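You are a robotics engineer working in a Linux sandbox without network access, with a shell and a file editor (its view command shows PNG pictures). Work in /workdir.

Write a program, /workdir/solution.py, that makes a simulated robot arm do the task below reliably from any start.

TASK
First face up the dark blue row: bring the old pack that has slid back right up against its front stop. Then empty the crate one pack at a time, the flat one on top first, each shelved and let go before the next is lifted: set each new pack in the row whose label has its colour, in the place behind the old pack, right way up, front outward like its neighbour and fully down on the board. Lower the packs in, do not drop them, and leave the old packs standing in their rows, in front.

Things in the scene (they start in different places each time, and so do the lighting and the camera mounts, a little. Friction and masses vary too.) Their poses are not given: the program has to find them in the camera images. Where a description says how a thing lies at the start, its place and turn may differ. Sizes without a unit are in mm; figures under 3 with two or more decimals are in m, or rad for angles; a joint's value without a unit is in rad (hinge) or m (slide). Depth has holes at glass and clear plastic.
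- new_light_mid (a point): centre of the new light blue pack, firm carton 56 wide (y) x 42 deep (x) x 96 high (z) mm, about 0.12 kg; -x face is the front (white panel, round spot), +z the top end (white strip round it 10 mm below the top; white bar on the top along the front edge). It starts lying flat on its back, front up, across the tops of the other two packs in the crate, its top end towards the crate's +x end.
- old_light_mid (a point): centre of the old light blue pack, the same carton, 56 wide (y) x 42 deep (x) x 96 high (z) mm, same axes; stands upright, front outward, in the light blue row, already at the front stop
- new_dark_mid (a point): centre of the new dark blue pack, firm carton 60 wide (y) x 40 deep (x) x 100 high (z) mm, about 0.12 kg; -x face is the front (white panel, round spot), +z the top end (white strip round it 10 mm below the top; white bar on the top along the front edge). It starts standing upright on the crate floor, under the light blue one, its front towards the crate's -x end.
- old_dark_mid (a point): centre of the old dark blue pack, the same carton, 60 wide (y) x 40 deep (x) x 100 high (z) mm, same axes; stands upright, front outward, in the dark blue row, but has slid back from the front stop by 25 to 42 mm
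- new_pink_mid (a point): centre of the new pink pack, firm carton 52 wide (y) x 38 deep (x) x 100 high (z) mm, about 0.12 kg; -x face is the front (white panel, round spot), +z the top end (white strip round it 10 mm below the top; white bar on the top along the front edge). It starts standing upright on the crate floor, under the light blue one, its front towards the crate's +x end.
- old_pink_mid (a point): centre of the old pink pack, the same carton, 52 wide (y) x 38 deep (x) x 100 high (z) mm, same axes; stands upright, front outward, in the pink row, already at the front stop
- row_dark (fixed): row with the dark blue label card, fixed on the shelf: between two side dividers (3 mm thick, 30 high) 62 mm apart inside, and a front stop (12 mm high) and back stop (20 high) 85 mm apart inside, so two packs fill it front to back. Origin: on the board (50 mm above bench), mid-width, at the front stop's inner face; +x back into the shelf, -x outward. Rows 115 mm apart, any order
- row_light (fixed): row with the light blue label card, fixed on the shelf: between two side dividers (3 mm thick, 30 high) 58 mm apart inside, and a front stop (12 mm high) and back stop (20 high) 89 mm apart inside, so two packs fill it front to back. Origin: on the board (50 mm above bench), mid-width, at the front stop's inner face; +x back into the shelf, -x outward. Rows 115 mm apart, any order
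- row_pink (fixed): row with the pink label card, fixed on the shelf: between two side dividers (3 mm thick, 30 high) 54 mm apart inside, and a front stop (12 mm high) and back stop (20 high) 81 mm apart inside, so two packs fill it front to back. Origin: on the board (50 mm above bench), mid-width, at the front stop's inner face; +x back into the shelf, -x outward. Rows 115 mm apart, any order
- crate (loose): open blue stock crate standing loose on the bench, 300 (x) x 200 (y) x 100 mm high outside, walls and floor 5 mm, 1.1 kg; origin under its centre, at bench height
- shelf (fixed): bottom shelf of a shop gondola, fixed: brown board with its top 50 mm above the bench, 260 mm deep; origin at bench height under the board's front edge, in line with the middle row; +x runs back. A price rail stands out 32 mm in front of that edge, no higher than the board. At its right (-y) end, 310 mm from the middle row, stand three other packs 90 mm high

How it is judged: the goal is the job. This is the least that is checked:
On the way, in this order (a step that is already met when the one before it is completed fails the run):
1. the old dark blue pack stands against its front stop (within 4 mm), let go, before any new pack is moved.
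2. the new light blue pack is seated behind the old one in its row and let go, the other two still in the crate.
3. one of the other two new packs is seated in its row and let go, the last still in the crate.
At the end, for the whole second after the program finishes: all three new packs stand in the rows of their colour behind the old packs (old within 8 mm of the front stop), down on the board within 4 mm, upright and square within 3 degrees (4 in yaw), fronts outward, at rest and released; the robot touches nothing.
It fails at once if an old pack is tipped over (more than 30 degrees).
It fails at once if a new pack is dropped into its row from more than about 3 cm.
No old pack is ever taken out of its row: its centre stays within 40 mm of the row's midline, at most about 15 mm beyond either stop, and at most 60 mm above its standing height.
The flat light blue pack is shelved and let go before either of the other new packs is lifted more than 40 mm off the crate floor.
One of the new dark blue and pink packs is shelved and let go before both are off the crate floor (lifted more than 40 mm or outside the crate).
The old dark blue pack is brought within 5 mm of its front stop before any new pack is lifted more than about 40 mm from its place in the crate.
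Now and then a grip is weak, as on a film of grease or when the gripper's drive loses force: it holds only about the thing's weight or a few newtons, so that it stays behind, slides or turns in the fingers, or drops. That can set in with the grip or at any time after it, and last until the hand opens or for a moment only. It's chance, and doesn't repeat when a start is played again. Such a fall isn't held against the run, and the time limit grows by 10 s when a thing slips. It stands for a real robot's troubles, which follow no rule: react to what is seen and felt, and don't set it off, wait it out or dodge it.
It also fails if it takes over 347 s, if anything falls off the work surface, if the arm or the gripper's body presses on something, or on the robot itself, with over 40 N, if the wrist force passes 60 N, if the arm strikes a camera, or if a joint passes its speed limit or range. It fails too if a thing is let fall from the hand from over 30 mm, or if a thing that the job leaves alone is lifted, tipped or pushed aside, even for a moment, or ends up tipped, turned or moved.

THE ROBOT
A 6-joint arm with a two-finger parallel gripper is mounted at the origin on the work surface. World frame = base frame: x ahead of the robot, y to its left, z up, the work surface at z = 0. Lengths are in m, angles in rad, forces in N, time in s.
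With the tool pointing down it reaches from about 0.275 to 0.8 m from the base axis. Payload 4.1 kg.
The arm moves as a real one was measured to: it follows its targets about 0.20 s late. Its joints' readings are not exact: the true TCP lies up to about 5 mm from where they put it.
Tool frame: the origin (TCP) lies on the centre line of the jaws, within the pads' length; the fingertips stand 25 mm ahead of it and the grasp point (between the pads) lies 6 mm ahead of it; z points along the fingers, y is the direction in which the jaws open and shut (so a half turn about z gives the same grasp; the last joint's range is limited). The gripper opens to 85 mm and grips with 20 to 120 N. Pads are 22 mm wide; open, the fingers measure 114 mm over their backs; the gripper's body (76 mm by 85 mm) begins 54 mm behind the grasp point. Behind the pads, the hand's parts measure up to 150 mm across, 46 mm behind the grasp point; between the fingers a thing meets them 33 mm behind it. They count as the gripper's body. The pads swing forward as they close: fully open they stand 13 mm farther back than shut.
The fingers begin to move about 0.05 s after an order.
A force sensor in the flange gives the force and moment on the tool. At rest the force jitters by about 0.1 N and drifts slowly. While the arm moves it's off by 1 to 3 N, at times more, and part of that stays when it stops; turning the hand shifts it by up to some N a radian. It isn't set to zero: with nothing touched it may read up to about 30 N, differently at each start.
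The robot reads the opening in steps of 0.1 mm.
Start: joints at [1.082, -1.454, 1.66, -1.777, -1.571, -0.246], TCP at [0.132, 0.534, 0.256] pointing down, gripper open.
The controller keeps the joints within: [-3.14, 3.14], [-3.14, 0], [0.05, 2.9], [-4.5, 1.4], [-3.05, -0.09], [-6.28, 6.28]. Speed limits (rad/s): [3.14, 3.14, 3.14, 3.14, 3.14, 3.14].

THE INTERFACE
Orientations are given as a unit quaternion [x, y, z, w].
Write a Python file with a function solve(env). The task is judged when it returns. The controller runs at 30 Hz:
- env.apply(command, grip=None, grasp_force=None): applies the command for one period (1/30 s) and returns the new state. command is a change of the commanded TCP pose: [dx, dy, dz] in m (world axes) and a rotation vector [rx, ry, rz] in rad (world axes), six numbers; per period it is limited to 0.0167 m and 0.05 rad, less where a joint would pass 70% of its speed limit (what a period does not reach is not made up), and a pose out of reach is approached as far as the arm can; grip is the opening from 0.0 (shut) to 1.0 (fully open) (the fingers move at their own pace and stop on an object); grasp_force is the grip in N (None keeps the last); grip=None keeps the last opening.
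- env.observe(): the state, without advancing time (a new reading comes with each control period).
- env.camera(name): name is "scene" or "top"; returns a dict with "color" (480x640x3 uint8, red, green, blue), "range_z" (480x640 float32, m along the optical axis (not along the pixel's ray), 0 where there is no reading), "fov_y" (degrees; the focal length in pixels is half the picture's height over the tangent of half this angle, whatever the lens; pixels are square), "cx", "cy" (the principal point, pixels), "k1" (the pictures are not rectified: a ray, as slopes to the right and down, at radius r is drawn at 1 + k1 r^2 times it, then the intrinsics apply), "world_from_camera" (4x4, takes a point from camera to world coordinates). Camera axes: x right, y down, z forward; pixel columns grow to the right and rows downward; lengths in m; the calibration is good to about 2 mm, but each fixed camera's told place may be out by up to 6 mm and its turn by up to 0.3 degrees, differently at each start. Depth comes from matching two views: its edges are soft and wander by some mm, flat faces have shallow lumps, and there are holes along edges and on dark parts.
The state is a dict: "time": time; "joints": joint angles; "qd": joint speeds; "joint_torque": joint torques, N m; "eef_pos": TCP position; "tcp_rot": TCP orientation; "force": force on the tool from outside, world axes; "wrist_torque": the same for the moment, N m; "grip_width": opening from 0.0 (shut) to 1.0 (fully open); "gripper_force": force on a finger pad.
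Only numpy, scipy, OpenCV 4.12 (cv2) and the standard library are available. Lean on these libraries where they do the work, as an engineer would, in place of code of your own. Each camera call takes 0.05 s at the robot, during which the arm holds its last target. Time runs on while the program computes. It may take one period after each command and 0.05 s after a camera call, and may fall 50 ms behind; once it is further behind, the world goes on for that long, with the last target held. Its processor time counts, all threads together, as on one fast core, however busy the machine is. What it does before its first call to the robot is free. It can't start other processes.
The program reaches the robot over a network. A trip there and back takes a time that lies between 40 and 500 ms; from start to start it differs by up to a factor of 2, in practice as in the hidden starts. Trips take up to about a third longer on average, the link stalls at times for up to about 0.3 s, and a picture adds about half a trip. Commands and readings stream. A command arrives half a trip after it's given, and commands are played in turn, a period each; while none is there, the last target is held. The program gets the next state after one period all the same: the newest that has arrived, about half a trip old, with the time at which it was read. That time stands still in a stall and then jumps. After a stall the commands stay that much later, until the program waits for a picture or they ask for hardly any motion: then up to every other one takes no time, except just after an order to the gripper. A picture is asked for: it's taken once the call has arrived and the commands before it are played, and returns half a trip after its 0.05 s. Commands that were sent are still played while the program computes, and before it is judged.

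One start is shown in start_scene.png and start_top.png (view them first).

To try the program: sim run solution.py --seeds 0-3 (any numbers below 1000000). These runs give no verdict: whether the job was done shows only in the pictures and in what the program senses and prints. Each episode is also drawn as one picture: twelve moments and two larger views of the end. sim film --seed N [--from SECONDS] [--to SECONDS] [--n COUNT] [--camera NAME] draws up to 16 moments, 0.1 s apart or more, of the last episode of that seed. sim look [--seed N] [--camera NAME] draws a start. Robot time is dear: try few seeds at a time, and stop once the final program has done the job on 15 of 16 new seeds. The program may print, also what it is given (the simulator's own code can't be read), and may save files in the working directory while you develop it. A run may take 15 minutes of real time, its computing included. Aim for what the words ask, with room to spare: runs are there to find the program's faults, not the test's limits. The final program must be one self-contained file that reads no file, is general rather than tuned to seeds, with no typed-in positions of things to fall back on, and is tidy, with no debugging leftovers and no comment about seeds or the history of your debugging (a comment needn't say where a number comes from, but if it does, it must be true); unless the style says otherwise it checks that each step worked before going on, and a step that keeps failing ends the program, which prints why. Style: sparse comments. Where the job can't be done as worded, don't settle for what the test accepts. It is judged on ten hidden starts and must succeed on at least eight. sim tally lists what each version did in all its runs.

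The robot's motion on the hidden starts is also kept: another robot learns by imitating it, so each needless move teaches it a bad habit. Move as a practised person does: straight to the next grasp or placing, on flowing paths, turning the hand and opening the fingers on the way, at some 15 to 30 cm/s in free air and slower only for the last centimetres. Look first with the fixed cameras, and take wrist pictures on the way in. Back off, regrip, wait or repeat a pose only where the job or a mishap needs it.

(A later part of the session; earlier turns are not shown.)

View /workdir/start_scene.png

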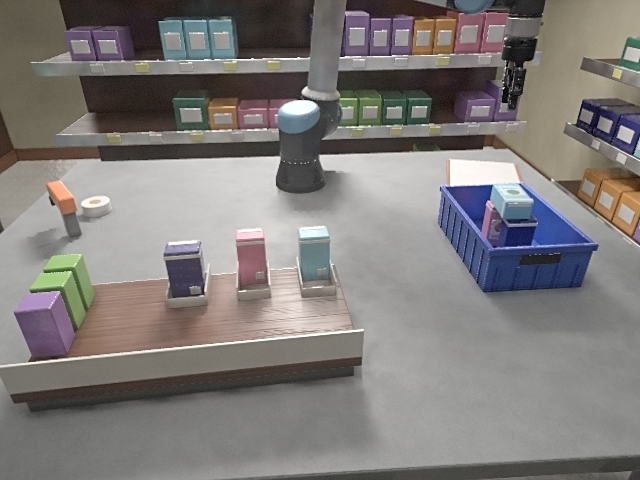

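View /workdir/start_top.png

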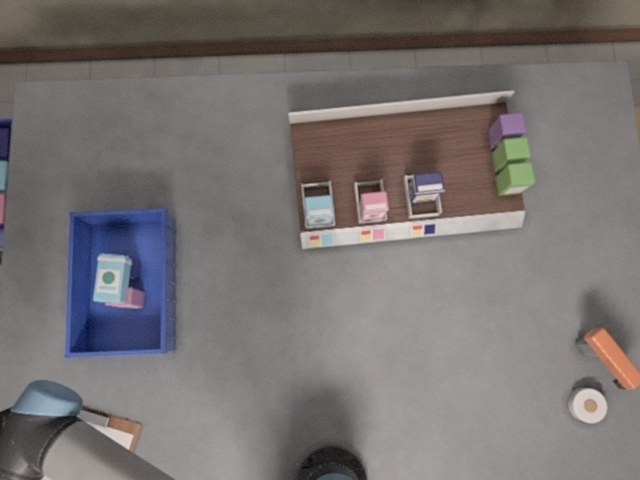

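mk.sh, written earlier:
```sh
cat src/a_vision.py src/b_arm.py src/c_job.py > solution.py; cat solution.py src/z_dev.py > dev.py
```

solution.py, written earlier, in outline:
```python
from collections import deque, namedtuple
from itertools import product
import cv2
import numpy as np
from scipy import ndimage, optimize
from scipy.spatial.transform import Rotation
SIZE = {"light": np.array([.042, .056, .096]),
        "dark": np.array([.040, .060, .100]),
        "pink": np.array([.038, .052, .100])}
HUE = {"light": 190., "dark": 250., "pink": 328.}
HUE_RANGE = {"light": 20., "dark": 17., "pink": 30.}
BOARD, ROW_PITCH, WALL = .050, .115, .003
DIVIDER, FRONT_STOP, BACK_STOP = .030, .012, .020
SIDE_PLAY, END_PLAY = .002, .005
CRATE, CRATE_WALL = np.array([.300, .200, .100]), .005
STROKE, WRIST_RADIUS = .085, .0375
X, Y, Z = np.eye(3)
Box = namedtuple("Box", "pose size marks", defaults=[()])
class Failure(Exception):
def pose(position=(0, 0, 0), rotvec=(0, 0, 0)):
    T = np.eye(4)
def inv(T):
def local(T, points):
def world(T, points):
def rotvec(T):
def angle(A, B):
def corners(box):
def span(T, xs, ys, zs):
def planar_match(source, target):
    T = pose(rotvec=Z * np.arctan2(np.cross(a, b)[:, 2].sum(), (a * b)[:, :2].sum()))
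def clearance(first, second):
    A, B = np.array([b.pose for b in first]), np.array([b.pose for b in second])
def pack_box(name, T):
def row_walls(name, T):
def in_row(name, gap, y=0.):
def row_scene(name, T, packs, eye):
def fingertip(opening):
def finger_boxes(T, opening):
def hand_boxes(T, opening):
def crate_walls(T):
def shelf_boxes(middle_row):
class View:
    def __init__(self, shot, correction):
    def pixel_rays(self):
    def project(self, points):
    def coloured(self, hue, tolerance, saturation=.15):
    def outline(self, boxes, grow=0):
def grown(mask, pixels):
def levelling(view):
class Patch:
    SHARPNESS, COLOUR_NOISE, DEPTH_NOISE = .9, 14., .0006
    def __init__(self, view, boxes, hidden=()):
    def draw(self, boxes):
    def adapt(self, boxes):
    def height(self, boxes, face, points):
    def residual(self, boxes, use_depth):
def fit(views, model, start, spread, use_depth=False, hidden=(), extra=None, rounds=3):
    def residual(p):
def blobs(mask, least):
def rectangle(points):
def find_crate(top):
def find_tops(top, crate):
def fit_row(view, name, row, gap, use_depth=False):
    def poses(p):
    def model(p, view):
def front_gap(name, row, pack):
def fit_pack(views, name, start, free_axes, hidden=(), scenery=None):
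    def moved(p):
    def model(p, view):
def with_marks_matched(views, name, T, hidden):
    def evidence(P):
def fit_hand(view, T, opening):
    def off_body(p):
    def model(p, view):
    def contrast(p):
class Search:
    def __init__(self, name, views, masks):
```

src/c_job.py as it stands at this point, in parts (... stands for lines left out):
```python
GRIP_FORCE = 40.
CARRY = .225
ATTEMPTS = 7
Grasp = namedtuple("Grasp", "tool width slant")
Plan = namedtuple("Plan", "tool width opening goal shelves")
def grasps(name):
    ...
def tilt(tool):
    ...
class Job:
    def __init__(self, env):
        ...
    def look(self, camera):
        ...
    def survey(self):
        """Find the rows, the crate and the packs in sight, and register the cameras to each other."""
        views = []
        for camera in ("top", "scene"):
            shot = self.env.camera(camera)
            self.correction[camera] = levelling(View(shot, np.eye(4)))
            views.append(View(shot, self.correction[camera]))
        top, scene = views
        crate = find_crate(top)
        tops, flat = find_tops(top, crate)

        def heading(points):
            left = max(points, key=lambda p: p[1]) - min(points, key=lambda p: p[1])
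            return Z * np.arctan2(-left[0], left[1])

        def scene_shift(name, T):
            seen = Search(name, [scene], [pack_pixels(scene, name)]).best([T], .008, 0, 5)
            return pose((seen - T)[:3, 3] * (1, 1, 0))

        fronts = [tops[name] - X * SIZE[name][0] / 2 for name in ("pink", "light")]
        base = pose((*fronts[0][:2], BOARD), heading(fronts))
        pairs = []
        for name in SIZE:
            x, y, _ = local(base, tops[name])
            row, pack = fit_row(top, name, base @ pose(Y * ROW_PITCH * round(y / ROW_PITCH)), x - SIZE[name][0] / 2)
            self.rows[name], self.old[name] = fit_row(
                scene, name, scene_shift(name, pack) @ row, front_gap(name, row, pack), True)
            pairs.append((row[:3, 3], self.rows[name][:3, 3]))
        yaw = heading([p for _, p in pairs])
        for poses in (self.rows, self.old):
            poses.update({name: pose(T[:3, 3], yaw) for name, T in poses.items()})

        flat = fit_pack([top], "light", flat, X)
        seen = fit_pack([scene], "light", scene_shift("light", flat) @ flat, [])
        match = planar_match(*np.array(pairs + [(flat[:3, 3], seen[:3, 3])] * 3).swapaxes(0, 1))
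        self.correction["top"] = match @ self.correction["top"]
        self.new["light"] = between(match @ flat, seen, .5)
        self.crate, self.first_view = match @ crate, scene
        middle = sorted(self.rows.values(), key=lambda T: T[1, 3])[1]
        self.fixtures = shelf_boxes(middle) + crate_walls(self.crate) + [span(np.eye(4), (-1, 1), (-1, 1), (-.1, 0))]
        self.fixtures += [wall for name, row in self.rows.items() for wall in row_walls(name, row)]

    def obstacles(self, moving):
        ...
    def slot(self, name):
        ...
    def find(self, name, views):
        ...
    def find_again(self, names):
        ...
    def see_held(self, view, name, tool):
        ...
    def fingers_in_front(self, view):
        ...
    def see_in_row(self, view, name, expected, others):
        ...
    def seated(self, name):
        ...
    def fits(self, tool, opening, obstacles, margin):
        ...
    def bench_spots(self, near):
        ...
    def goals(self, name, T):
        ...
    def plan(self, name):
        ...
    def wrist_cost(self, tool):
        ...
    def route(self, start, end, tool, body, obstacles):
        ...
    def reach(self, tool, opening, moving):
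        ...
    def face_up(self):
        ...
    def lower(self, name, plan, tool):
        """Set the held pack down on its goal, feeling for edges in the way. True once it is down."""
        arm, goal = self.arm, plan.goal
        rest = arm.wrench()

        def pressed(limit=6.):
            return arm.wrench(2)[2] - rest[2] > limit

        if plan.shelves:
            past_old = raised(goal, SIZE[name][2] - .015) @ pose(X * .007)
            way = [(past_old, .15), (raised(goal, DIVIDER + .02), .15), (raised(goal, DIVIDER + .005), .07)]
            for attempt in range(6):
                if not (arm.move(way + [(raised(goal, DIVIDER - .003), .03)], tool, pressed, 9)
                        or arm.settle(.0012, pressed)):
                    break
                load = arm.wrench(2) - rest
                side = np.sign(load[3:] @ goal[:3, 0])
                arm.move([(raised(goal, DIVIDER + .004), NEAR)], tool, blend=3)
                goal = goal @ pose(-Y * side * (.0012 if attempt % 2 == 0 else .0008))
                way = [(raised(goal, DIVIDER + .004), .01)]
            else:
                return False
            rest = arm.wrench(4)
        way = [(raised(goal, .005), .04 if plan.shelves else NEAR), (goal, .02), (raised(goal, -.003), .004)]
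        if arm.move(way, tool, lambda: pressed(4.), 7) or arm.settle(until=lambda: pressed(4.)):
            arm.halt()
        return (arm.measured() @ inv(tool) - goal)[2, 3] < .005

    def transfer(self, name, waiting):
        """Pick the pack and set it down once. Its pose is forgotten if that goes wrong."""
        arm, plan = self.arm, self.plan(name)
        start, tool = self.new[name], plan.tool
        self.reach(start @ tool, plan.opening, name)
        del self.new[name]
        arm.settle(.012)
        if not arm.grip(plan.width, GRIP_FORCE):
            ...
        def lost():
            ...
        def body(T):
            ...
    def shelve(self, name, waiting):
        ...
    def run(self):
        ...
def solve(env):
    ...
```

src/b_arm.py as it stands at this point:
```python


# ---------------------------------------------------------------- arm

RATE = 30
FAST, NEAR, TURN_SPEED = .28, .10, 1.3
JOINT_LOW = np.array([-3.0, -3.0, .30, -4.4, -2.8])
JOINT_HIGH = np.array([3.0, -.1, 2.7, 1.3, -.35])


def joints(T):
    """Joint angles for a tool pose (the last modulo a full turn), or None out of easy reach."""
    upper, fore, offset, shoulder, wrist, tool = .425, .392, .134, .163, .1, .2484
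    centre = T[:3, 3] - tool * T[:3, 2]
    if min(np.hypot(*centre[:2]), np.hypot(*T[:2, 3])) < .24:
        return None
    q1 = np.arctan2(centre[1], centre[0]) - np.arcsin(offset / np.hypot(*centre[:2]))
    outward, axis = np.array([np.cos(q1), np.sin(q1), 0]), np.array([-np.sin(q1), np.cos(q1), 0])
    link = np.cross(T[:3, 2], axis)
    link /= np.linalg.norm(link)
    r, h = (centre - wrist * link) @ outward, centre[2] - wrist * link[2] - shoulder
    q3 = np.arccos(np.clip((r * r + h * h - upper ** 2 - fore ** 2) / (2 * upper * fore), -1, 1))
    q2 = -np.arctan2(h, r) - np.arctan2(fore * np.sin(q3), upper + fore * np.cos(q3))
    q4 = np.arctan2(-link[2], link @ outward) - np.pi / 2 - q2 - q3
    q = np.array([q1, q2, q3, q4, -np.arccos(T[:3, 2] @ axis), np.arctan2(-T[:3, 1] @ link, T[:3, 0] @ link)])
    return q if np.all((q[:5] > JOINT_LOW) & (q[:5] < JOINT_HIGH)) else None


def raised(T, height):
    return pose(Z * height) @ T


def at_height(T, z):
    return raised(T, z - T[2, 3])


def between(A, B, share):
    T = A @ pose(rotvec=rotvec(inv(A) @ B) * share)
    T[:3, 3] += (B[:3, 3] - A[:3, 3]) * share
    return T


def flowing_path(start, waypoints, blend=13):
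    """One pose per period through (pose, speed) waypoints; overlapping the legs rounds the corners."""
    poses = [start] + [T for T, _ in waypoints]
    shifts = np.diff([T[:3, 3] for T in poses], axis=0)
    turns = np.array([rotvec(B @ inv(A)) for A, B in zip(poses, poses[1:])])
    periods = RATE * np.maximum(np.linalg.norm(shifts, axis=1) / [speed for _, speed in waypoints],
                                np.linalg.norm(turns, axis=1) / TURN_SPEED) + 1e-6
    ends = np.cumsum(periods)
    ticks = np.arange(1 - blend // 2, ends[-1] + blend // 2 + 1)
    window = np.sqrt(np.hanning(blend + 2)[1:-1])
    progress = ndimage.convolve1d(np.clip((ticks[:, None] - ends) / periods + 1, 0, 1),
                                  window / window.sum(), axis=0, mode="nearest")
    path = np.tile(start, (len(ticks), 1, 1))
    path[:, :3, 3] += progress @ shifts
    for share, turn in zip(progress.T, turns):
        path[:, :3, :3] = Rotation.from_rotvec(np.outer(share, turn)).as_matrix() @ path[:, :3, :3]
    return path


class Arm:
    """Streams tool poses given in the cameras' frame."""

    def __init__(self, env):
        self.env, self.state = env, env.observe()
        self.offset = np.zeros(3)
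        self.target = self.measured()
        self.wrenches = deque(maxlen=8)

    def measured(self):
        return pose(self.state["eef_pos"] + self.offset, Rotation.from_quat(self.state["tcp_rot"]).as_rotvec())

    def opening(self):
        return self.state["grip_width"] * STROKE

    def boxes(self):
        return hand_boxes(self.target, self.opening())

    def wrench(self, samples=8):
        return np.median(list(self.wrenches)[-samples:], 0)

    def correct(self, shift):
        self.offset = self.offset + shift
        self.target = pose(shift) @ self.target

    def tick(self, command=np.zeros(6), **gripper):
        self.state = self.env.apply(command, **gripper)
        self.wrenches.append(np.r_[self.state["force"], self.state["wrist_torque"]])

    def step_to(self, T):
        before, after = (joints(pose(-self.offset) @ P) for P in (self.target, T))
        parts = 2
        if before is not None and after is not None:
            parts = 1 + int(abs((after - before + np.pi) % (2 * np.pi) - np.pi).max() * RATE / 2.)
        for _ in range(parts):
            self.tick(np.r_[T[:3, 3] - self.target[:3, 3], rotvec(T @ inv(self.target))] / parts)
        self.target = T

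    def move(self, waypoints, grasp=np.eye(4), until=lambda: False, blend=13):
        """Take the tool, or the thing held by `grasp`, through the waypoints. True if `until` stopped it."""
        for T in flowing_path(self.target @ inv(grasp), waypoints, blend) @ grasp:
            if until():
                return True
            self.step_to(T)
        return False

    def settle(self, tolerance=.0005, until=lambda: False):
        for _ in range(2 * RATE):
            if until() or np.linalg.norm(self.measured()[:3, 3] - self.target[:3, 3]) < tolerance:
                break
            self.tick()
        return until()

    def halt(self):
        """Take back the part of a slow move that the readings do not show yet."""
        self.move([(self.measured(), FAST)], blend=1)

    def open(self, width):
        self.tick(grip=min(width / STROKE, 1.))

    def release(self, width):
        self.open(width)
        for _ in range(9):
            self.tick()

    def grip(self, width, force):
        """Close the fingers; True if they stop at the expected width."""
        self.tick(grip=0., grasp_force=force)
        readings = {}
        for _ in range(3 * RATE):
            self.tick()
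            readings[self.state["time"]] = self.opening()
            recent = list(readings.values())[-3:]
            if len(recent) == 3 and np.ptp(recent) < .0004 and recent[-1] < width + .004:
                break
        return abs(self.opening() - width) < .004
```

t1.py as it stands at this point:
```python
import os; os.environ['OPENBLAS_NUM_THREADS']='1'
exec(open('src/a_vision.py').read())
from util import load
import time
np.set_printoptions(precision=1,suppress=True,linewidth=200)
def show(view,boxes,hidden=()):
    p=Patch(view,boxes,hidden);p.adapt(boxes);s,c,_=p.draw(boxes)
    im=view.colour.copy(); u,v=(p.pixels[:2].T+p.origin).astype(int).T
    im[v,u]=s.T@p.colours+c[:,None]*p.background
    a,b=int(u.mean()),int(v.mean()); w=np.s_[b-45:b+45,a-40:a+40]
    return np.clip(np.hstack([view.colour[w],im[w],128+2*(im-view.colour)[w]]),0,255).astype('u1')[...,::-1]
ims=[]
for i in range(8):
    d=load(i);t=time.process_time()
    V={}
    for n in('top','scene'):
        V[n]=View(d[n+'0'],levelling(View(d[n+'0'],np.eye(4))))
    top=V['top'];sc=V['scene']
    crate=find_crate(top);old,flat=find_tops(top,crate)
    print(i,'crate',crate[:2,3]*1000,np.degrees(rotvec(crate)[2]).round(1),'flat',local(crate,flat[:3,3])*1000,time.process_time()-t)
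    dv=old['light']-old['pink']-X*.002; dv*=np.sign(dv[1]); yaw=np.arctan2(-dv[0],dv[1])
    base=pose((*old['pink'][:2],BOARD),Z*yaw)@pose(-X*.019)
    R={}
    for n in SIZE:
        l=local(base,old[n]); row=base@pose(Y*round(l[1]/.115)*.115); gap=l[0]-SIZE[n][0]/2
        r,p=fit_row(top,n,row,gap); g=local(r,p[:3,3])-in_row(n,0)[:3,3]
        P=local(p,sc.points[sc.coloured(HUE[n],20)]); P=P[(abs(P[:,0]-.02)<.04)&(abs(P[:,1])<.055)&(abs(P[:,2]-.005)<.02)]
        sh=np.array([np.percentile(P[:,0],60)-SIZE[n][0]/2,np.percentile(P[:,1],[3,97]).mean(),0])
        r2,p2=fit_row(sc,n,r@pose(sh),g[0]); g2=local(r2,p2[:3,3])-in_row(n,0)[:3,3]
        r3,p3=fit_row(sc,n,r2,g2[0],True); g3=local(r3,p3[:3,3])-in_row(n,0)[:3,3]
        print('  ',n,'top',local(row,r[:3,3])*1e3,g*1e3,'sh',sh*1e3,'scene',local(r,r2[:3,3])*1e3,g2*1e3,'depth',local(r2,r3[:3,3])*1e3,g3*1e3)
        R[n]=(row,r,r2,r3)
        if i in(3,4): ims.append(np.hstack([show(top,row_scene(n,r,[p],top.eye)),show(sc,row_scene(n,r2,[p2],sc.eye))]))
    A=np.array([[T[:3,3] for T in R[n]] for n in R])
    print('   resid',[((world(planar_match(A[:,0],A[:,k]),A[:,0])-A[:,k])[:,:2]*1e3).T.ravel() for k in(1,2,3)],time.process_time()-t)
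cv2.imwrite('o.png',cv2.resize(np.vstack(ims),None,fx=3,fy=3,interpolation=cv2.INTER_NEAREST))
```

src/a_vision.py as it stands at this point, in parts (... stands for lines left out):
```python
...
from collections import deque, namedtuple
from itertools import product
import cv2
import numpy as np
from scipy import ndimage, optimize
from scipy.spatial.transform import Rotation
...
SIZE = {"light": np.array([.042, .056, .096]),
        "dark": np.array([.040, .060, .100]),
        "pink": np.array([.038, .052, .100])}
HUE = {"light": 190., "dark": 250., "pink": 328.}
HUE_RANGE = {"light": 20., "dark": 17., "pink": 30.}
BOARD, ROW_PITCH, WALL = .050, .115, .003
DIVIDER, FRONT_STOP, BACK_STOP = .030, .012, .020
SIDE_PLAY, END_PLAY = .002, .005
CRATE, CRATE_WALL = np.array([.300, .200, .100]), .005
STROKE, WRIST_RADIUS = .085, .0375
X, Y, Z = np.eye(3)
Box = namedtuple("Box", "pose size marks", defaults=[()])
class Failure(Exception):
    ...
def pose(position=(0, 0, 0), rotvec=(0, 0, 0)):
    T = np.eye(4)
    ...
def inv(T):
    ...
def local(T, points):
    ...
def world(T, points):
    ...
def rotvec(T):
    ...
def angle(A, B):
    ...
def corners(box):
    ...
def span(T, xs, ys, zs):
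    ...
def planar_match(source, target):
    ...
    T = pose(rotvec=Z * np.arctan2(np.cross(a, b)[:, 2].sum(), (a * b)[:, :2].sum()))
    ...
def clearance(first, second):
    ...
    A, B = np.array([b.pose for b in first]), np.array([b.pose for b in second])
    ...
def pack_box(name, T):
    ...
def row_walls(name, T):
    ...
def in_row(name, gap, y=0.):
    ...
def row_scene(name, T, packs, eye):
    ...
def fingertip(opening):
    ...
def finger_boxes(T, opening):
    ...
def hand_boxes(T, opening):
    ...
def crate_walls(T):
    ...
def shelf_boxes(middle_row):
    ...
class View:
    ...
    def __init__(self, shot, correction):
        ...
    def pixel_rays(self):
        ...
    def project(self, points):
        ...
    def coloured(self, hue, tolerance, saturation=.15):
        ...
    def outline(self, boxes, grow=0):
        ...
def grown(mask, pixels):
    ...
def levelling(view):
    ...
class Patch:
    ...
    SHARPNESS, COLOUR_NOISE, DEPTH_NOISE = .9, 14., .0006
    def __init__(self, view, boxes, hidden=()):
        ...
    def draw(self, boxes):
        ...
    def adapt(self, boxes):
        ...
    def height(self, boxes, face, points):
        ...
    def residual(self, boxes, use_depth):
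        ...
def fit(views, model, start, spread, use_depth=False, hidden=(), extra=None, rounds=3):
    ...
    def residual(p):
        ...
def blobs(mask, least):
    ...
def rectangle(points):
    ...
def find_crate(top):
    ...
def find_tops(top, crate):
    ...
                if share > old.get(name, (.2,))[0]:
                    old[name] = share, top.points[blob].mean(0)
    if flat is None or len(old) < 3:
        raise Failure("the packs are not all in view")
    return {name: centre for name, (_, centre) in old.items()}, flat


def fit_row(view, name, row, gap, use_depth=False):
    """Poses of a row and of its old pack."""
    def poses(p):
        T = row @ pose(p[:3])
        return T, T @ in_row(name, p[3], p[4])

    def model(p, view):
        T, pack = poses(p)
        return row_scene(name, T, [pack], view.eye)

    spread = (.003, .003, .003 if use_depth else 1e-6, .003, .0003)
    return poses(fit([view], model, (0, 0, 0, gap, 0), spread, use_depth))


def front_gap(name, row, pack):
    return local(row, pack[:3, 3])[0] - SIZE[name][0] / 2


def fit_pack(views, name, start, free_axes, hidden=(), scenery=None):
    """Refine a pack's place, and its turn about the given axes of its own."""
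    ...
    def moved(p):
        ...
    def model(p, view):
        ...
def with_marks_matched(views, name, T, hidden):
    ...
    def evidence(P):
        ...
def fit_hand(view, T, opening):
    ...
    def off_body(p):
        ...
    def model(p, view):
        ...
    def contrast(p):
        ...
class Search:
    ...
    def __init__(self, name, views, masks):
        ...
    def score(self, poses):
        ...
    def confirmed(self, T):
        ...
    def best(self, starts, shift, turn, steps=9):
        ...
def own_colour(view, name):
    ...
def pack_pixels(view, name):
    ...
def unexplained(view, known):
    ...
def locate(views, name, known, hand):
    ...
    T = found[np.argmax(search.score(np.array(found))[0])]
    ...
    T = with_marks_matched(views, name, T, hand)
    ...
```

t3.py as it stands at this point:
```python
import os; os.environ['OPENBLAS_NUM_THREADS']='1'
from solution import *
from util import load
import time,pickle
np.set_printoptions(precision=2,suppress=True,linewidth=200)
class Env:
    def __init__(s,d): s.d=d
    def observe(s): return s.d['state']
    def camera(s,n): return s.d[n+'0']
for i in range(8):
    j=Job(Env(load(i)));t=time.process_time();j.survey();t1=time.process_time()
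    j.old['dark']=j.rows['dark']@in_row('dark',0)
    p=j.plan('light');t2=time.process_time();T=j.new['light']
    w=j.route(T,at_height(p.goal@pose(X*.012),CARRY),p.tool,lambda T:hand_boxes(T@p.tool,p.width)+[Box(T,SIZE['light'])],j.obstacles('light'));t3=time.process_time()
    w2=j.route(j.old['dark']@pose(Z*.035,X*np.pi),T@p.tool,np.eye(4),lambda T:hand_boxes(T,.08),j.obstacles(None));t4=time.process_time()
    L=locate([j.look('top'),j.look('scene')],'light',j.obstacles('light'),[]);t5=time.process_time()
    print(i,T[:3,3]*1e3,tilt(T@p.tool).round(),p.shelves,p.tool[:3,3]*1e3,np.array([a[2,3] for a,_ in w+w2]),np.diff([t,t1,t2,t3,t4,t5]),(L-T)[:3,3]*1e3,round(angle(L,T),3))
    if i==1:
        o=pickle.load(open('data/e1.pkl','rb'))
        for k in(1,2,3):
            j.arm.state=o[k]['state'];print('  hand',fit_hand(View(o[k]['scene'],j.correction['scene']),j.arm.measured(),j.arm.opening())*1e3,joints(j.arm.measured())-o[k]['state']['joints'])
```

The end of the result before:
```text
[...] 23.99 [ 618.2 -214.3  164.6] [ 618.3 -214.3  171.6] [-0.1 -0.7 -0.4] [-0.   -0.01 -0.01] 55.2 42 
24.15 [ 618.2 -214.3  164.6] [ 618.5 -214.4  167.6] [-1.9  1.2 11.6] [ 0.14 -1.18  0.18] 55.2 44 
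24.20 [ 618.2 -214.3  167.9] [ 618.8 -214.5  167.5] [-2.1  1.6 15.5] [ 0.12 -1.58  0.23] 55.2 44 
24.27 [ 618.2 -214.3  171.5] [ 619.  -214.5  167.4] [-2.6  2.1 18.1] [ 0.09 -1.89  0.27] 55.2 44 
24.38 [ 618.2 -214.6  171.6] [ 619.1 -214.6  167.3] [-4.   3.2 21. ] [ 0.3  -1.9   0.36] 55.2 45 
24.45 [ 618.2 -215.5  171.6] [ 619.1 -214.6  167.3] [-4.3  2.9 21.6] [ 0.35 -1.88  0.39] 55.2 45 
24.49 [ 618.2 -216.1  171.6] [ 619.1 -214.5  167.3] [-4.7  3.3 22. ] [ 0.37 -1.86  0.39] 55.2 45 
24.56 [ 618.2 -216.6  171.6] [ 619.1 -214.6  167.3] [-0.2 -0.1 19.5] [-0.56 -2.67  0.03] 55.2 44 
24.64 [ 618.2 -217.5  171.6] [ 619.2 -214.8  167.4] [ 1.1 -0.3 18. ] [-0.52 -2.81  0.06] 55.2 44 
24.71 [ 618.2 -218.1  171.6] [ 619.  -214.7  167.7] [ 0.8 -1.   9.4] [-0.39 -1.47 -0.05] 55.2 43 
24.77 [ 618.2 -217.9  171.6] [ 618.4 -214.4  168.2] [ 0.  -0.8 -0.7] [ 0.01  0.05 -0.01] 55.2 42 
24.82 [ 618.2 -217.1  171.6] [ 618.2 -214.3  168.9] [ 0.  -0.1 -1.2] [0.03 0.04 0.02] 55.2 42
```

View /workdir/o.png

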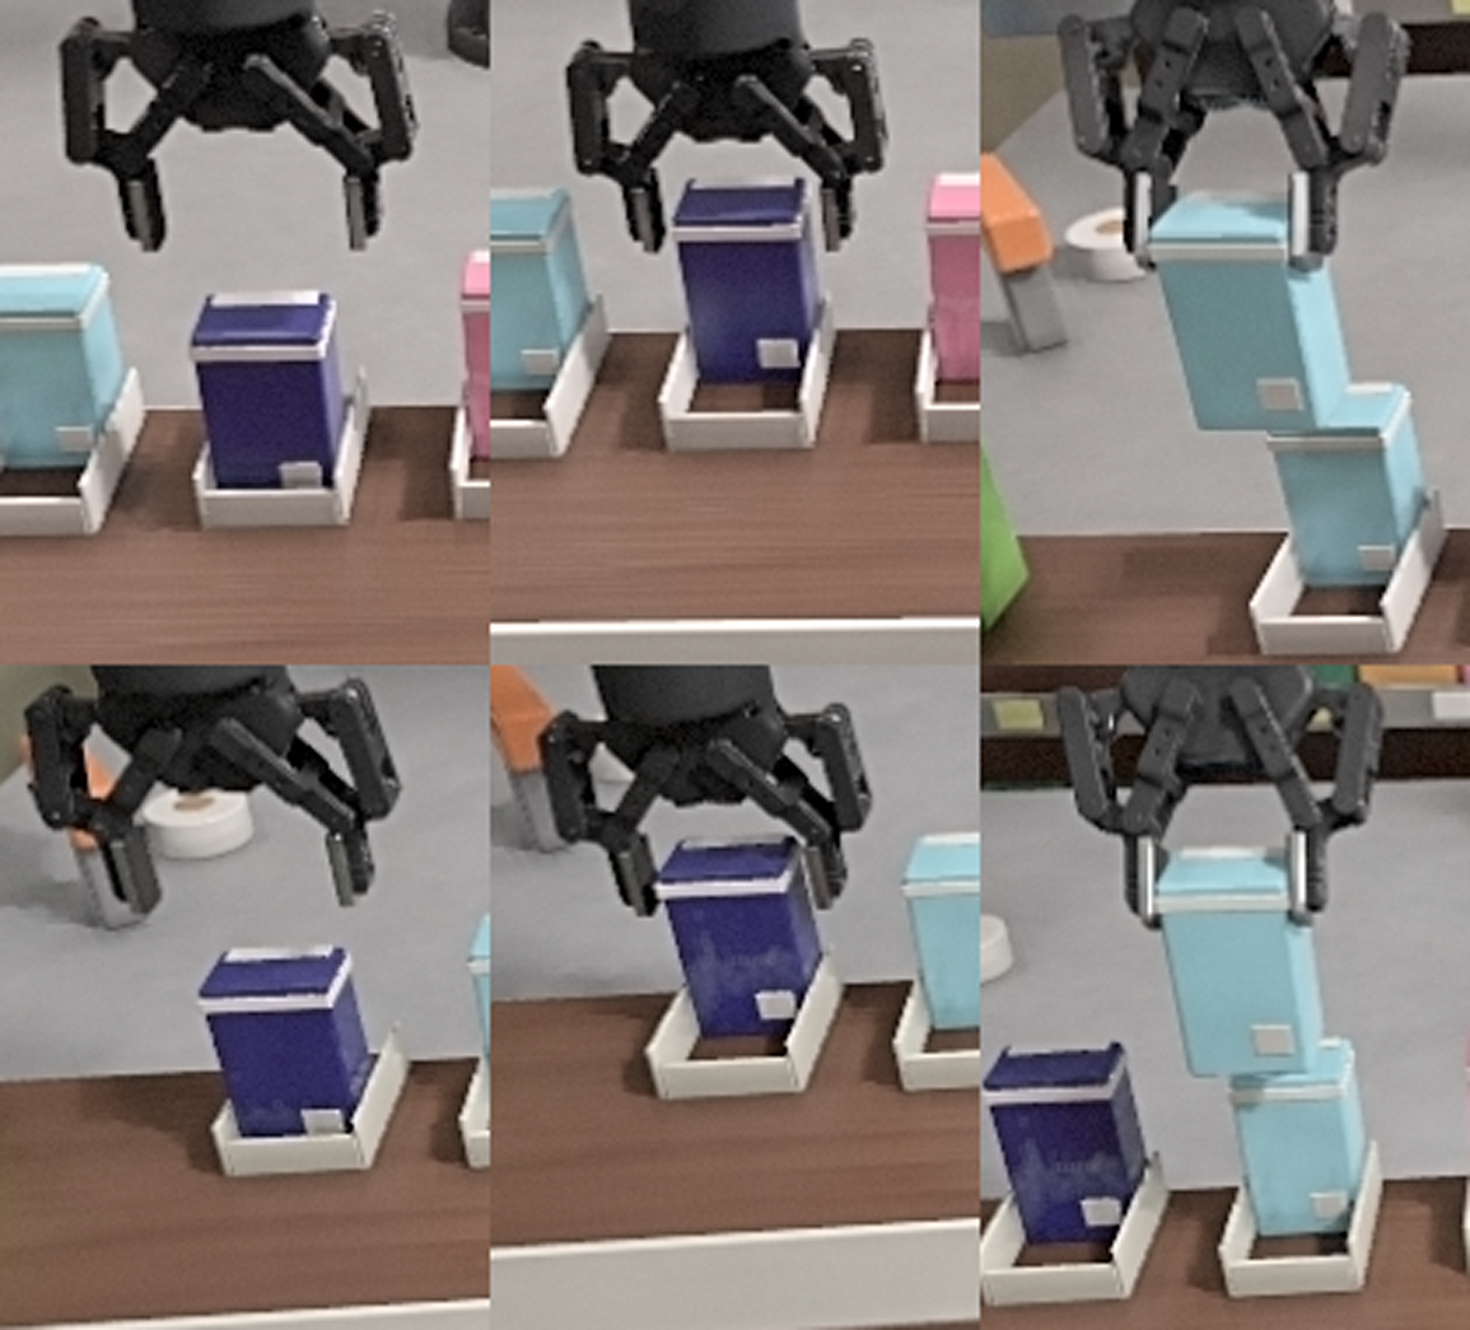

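```bash
cd /workdir; python3 - <<'E'
s=open('src/c_job.py').read()
a=s.index("                load = arm.wrench(2) - rest"); b=s.index("            else:\n                return False")
s=s[:a]+'''                arm.halt()
                load = arm.wrench(2) - rest
                flange = world(arm.target, -Z * FLANGE)
                foot = world(arm.target @ inv(tool), -Z * SIZE[name][2] / 2)
                side = np.sign((load[3:] + np.cross(flange - foot, load[:3])) @ goal[:3, 0])
                clear = raised(goal, DIVIDER + .002)
                goal = goal @ pose(-Y * side * (.0013 if attempt % 2 == 0 else .0009))
                arm.move([(clear, NEAR), (raised(goal, DIVIDER + .002), .02)], tool, blend=3)
                arm.settle(0, lambda: not pressed(2.))
                way = []
'''+s[b:]
open('src/c_job.py','w').write(s)
s=open('src/b_arm.py').read()
s=s.replace("RATE = 30\n","RATE, FLANGE = 30, .1484\n").replace(".163, .1, .2484",".163, .1, .1 + FLANGE")
open('src/b_arm.py','w').write(s)
E
sh mk.sh; cp dev.py probe.py; cat >> probe.py <<'E'
_lo=Job.lower
def _probe(s,n,p,t):
    r=_lo(s,n,p,t); a=s.arm
    if not r or not p.shelves: return r
    end=a.target@inv(t); base=raised(end,.012)
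    def wait(k=28):
        for _ in range(k): a.tick()
    out=[]
    for d in (Y,-Y,X):
        a.move([(base,.03)],t); wait(); f0=a.wrench(); w=p.goal[:3,:3]@d
        a.move([(base@pose(d*.007),.0015)],t,lambda:(a.wrench(2)-f0)[:3]@w<-1.5)
        out.append(local(p.goal,(a.measured()@inv(t))[:3,3])@d*1e3)
    print('   PROBE',n,np.array(out),'centre',round((out[0]+out[1])/2,2))
    a.move([(base,.03),(end,.03)],t); wait(); return r
Job.lower=_probe
E
sim run probe.py --seeds 2-5
```

```text
seed 2: ran (104.56 s, 1.36 s of it while the program computed)
  peaks (forces smoothed over 0.04 s; joint_speed as a share of its limit): {'wrist_N': 27.43, 'joint_speed': 0.48}
  printed:
    1.8 survey (array([506.8, 259.8]), {'light': (array([ 601.5, -249.1]), 1.4), 'dark': (array([ 610.6, -134.4]), 35.8), 'pink': (array([617.6, -19.5]), 1.3)})
    7.0 correct [-2.6  2.8  5.4]
    9.5 grip True -0.5 Fmax[0.8 1.2 2.6] end[-0.1  0.2  1.8]
    12.4 see_in_row [-0.1  2.5 -0.2]mm [-0.  -0.5 -0. ]deg
    12.5 plan light tilt 55 shelves True spare 0.024
    16.6 grip True -0.9 Fmax[ 4.4  2.2 10.1] end[-0.2  0.5  3.3]
    20.9 see_held [-5.5 -3.3 -5.8]mm [-0.  -0.1 -0. ]deg
    22.1 find ('dark', '[-30.8   7.1  56.2]mm [ 0.7 -1.3  1.1]deg')
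    22.2 find ('pink', '[26.9  6.1 54. ]mm [   0.     0.  -175.3]deg')
    27.8 lower True [0.2 1.2 2.1]mm [-0.  -0.1  0. ]deg Fmax[ 3.3  3.2 20.4] end[-1.2  0.3  9.2]
       PROBE light [ 2.1 -0.3  3. ] centre 0.92
    42.2 see_in_row [0.4 1.4 0.8]mm [-0.  -0.7 -0. ]deg
    42.3 plan dark tilt 1 shelves True spare 0.024
    47.1 grip True -0.7 Fmax[0.9 1.1 3.1] end[0.9 1.  3.1]
    51.3 see_held [-4.3  0.4 -1.1]mm [0. 1. 0.]deg
    58.9 lower True [0.1 2.2 0.2]mm [-0. -0.  0.]deg Fmax[ 3.8  2.3 19.3] end[-1.2 -0.2  7.4]
       PROBE dark [ 3.8 -1.7  1.9] centre 1.06
    72.7 see_in_row [ 0.2  1.9 -0.5]mm [-0.  -0.3 -0. ]deg
    72.8 plan pink tilt 0 shelves True spare 0.024
    77.0 grip True -0.6 Fmax[0.6 0.8 1.8] end[-0.3 -0.6  1.8]
    81.5 see_held [5.  0.7 1. ]mm [ 0.  -0.4  0. ]deg
    87.3 lower True [ 0.1  1.3 -0.6]mm [-0. -0.  0.]deg Fmax[ 3.7  1.4 16.9] end[-1.1 -0.   6. ]
       PROBE pink [ 2.9 -0.9  1.8] centre 1.03
    101.1 see_in_row [ 0.6  0.4 -0.2]mm [ 0.   0.3 -0. ]deg
    Done: the dark blue row is faced up and the three new packs are shelved.
    rec 293395
seed 3: ran (63.42 s, 1.26 s of it while the program computed)
  peaks (forces smoothed over 0.04 s; joint_speed as a share of its limit): {'wrist_N': 25.6, 'joint_speed': 0.27}
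  printed:
    1.5 survey (array([409.4, 383.1]), {'light': (array([ 552.8, -216.9]), 2.3), 'dark': (array([ 554.7, -332. ]), 36.5), 'pink': (array([ 552.1, -101.5]), 0.3)})
    7.0 correct [ 2.8 -0.7  4.8]
    9.2 grip True -0.5 Fmax[0.7 0.9 2.8] end[0.3 0.8 1.3]
    11.9 see_in_row [0.9 1.8 0.4]mm [ 0.   1.2 -0. ]deg
    12.0 plan light tilt 55 shelves True spare 0.024
    17.1 grip True -0.8 Fmax[3.  1.6 5.6] end[0.  0.3 2.8]
    21.4 see_held [-4.5 -1.2 -1. ]mm [-0.   0.7 -0. ]deg
    22.3 find ('dark', '[-25.6  -7.   53.2]mm [-0.  -0.  -6.7]deg')
    22.5 find ('pink', '[35.   8.8 53.3]mm [   2.1   -1.8 -175.4]deg')
    27.7 lower True [0.5 1.2 1.2]mm [-0.  -0.1  0. ]deg Fmax[ 3.3  2.9 22.1] end[-3.1  1.3 14.1]
       PROBE light [ 2.3 -0.2  4.1] centre 1.05
    42.1 see_in_row [-0.6  2.6  0.1]mm [ 0.   0.3 -0. ]deg
    42.1 plan dark tilt 0 shelves True spare 0.024
    46.7 grip True 0.3 Fmax[1.2 1.9 4.3] end[ 0.8 -0.2  4.1]
    51.7 see_held [-0.3  0.9  1.1]mm [ 0.   0.5 -0. ]deg
    61.7 lower False [ 0.1  3.6 29.8]mm [-0. -0. -0.]deg Fmax[ 3.9  4.3 20.4] end[ 0.2 -0.4  0.9]
    Stopped: blocked
    rec 306425
seed 4: ran (87.09 s, 1.37 s of it while the program computed)
  peaks (forces smoothed over 0.04 s; joint_speed as a share of its limit): {'wrist_N': 33.75, 'joint_speed': 0.5}
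  printed:
    1.6 survey (array([401.8, 267.3]), {'light': (array([ 590.6, -141.3]), 1.4), 'dark': (array([605.4,  88.9]), 40.7), 'pink': (array([598.2, -26.6]), 0.6)})
    5.9 correct [-2.5  0.8  5.1]
    8.1 grip True -0.5 Fmax[0.7 0.5 0.6] end[-0.1  0.2  0.5]
    10.7 see_in_row [ 0.1 -1.9 -0.3]mm [-0.   0.3  0. ]deg
    10.8 plan light tilt 55 shelves True spare 0.024
    13.8 grip True -0.9 Fmax[0.9 1.7 4.7] end[-0.1  1.   4.7]
    17.5 see_held [-4.  -0.3 -3.4]mm [-0.   1.2 -0. ]deg
    18.2 find ('dark', '[-31.8  -6.2  54.2]mm [-0.  -0.   0.2]deg')
    18.4 find ('pink', '[31.3 -2.4 53.9]mm [   0.    -0.  -179.4]deg')
    21.8 lower True [ 0.3 -0.2  1. ]mm [-0.  -0.1  0. ]deg Fmax[1.5 1.8 9.4] end[-1.5  0.7  9.4]
       PROBE light [0.  2.  1.2] centre 1.02
    34.3 see_in_row [ 1.8 -0.5 -0.5]mm [-0.   0.4  0. ]deg
    34.4 plan dark tilt 0 shelves True spare 0.024
    38.4 grip True -0.7 Fmax[ 3.7  2.6 26.9] end[ 0.3 -0.7  3.8]
    41.8 see_held [-2.6  0.1  0.2]mm [-0.  -0.8 -0. ]deg
    46.8 lower True [ 0.3 -1.3  0.1]mm [-0.  -0.1  0. ]deg Fmax[ 3.9  1.  23. ] end[-2.2  0.3 10.7]
       PROBE dark [-0.7  2.8  2.7] centre 1.06
    60.2 see_in_row [-0.8 -2.1  0.3]mm [-0.   1.5  0. ]deg
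    60.3 plan pink tilt 0 shelves True spare 0.024
    63.7 grip True -0.6 Fmax[1.  3.7 3.2] end[0.7 0.5 2.8]
    67.8 see_held [5.6 0.1 2.2]mm [-0.  -0.2 -0. ]deg
    71.4 lower True [ 0.2 -0.   1.3]mm [-0. -0.  0.]deg Fmax[ 2.4  1.5 13.7] end[-2.4  0.2 13.7]
       PROBE pink [0.5 1.2 2.1] centre 0.87
    84.1 see_in_row [ 0.5 -0.4  1. ]mm [ 0.  -0.3 -0. ]deg
    Done: the dark blue row is faced up and the three new packs are shelved.
    rec 283022
seed 5: ran (96.54 s, 1.37 s of it while the program computed)
  peaks (forces smoothed over 0.04 s; joint_speed as a share of its limit): {'wrist_N': 39.33, 'joint_speed': 0.57}
  printed:
    1.9 survey (array([354.8, 341.4]), {'light': (array([493. , 120.6]), 1.2), 'dark': (array([488.4,   7.1]), 34.4), 'pink': (array([ 486.5, -110.7]), 2.3)})
    6.5 correct [ 3.3 -2.2  5.4]
    8.9 grip True -0.5 Fmax[ 0.8  1.  13. ] end[ 0.1 -0.9  1.9]
    11.8 see_in_row [ 1.1 -2.  -0.1]mm [ 0.  -1.1  0. ]deg
    11.8 plan light tilt 55 shelves True spare 0.024
    15.7 grip True -0.8 Fmax[0.7 1.1 2. ] end[0.3 0.3 2. ]
    19.2 see_held [-3.8  1.7 -3.1]mm [0.  0.7 0. ]deg
    20.2 find ('dark', '[-31.3  -3.2  55.1]mm [0.  0.  4.4]deg')
    20.3 find ('pink', '[33.1 -2.4 54.8]mm [ -2.7  -1.1 176.4]deg')
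    24.4 lower True [ 0.2 -0.  -1.1]mm [-0.  -0.1  0. ]deg Fmax[1.9 1.1 6.7] end[-1.5 -0.5  6.7]
       PROBE light [1.8 0.2 2. ] centre 1.0
    37.8 see_in_row [ 1.4 -2.  -0.5]mm [ 0.  -2.4  0. ]deg
    37.8 plan dark tilt 0 shelves True spare 0.024
    41.5 grip True -0.2 Fmax[ 0.9  1.4 11.6] end[ 0.6 -0.5  4.4]
    45.4 see_held [-0.5 -1.2 -0.1]mm [0.  0.3 0. ]deg
    51.5 lower True [ 0.2 -2.2  0.4]mm [-0. -0.  0.]deg Fmax[ 8.3  3.6 34.7] end[-2.6  0.  11.2]
       PROBE dark [-1.8  2.9  2.8] centre 0.55
    65.0 see_in_row [ 0.6 -2.   0.4]mm [-0.   0.4  0. ]deg
    65.2 plan pink tilt 2 shelves True spare 0.024
    69.2 grip True -0.6 Fmax[1.1 2.7 4.2] end[0.2 0.1 3.3]
    74.0 see_held [ 5.1 -0.1  1.9]mm [ 0.  -1.5  0. ]deg
    79.6 lower True [0.2 1.3 1.1]mm [-0. -0.  0.]deg Fmax[ 4.5  3.6 35.6] end[-1.9  1.2 13.4]
       PROBE pink [ 2.8 -0.8  2. ] centre 1.0
    93.3 see_in_row [ 1.2  1.2 -0.3]mm [ 0.  -0.4  0. ]deg
    Done: the dark blue row is faced up and the three new packs are shelved.
    rec 291919
seed 2 drawn, picture: /workdir/pics/film_15_2.png
seed 3 drawn, picture: /workdir/pics/film_15_3.png
seed 4 drawn, picture: /workdir/pics/film_15_4.png
seed 5 drawn, picture: /workdir/pics/film_15_5.png
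4 run
```

```bash
cd /workdir; python3 - <<'E'
s=open('src/c_job.py').read()
a=s.index("        pairs = []\n"); b=s.index("        flat = fit_pack([top]")
s=s[:a]+'''        rows, gaps = {}, {}
        for name in SIZE:
            x, y, _ = local(base, tops[name])
            rows[name], gaps[name] = base @ pose(Y * ROW_PITCH * round(y / ROW_PITCH)), x - SIZE[name][0] / 2
        rows, gaps = fit_rows(top, rows, gaps, False)
        shifted = {name: scene_shift(name, row @ in_row(name, gaps[name])) @ row for name, row in rows.items()}
        self.rows, gaps = fit_rows(scene, shifted, gaps, True)
        self.old = {name: row @ in_row(name, gaps[name]) for name, row in self.rows.items()}
        pairs = [(rows[name][:3, 3], self.rows[name][:3, 3]) for name in SIZE]

'''+s[b:]
a=s.index("        def heading"); b=s.index("        def scene_shift")
s=s[:a]+s[b:]
open('src/c_job.py','w').write(s)
s=open('src/a_vision.py').read()
a=s.index("def fit_row("); b=s.index("def front_gap")
s=s[:a]+'''def heading(fronts):
    """The shelf's turn, from points on a line along its front."""
    left = max(fronts, key=lambda p: p[1]) - min(fronts, key=lambda p: p[1])
    return Z * np.arctan2(-left[0], left[1])


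def fit_rows(view, rows, gaps, use_depth):
    """Refine the rows' poses and the gaps in front of their old packs."""
    def model(p, view):
        T = rows[name] @ pose(p[:3])
        return row_scene(name, T, [T @ in_row(name, p[3], p[4])], view.eye)

    rows, gaps = dict(rows), dict(gaps)
    spread = (.003, .003, .003 if use_depth else 1e-6, .003, .0003)
    for _ in range(2):
        for name in rows:
            p = fit([view], model, (0, 0, 0, gaps[name], 0), spread, use_depth, rounds=2)
            rows[name], gaps[name] = rows[name] @ pose(p[:3]), p[3]
        yaw = heading([T[:3, 3] for T in rows.values()])
        rows = {name: pose(world(T, X * .07), yaw) @ pose(-X * .07) for name, T in rows.items()}
    return rows, gaps


'''+s[b:]
open('src/a_vision.py','w').write(s)
E
sh mk.sh; mkdir -p keep; cp data/r*.pkl keep/; cat > rp.py <<'E'
import os; os.environ['OPENBLAS_NUM_THREADS']='1'
import solution as S
from solution import *
import pickle
np.set_printoptions(precision=1,suppress=True,linewidth=200)
class Env:
    def __init__(s,k,d='keep'): s.sh,s.log=pickle.load(open(f'{d}/r{k}.pkl','rb')); s.i=0
    def observe(s): return s.sh[max(s.i-1,0)][2]
    def camera(s,n): s.i+=1; return s.sh[s.i-1][1]
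def show(view,boxes,hidden=(),W=40,H=45):
    p=Patch(view,boxes,hidden);p.adapt(boxes);s,c,_=p.draw(boxes)
    im=view.colour.copy(); u,v=(p.pixels[:2].T+p.origin).astype(int).T
    im[v,u]=s.T@p.colours+c[:,None]*p.background
    a,b=max(int(u.mean()),W),max(H,int(v.mean())); w=np.s_[b-H:b+H,a-W:a+W]
    return np.clip(np.hstack([view.colour[w],im[w]]),0,255).astype('u1')[...,::-1]
def at(j,i):
    n,c,s=j.env.sh[i]; j.arm.state=s; j.arm.target=j.arm.measured(); return View(c,j.correction[n])
E
cat > t4.py <<'E'
from rp import *
ims=[]
for k in (293395,306425,283022,291919):
    j=Job(Env(k));j.survey()
    print({n:(T[:3,3]*1e3,np.degrees(rotvec(T)[2]).round(2)) for n,T in j.rows.items()})
    v=at(j,2);d=fit_hand(v,j.arm.target,j.arm.opening());print(d*1e3)
    ims.append(show(v,finger_boxes(pose(d)@j.arm.target,j.arm.opening()),W=48,H=22))
cv2.imwrite('o.png',cv2.resize(np.vstack(ims),None,fx=8,fy=8,interpolation=cv2.INTER_CUBIC))
E
python3 t4.py
```

View /workdir/o.png

```text
{'light': (array([ 601.5, -248.3,   49.8]), np.float64(-4.04)), 'dark': (array([ 610.6, -133.4,   50.6]), np.float64(-4.04)), 'pink': (array([617.8, -17.7,  50.8]), np.float64(-4.04))}
[-2.6  2.8  5.4]
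{'light': (array([ 552.6, -215.9,   50.1]), np.float64(0.61)), 'dark': (array([ 554.6, -331.2,   50.1]), np.float64(0.61)), 'pink': (array([ 552.2, -100.4,   50.3]), np.float64(0.61))}
[ 2.8 -0.7 -0.7]
{'light': (array([ 590.5, -142.5,   50.3]), np.float64(-3.56)), 'dark': (array([604.7,  86.9,  50.2]), np.float64(-3.56)), 'pink': (array([598.2, -27.7,  50.2]), np.float64(-3.56))}
[-2.5  0.8  5.1]
{'light': (array([493.1, 121. ,  50.3]), np.float64(-1.6)), 'dark': (array([488.5,   6.2,  49.9]), np.float64(-1.6)), 'pink': (array([ 486.6, -109.7,   50.8]), np.float64(-1.6))}
[ 3.3 -2.2  5.4]
```

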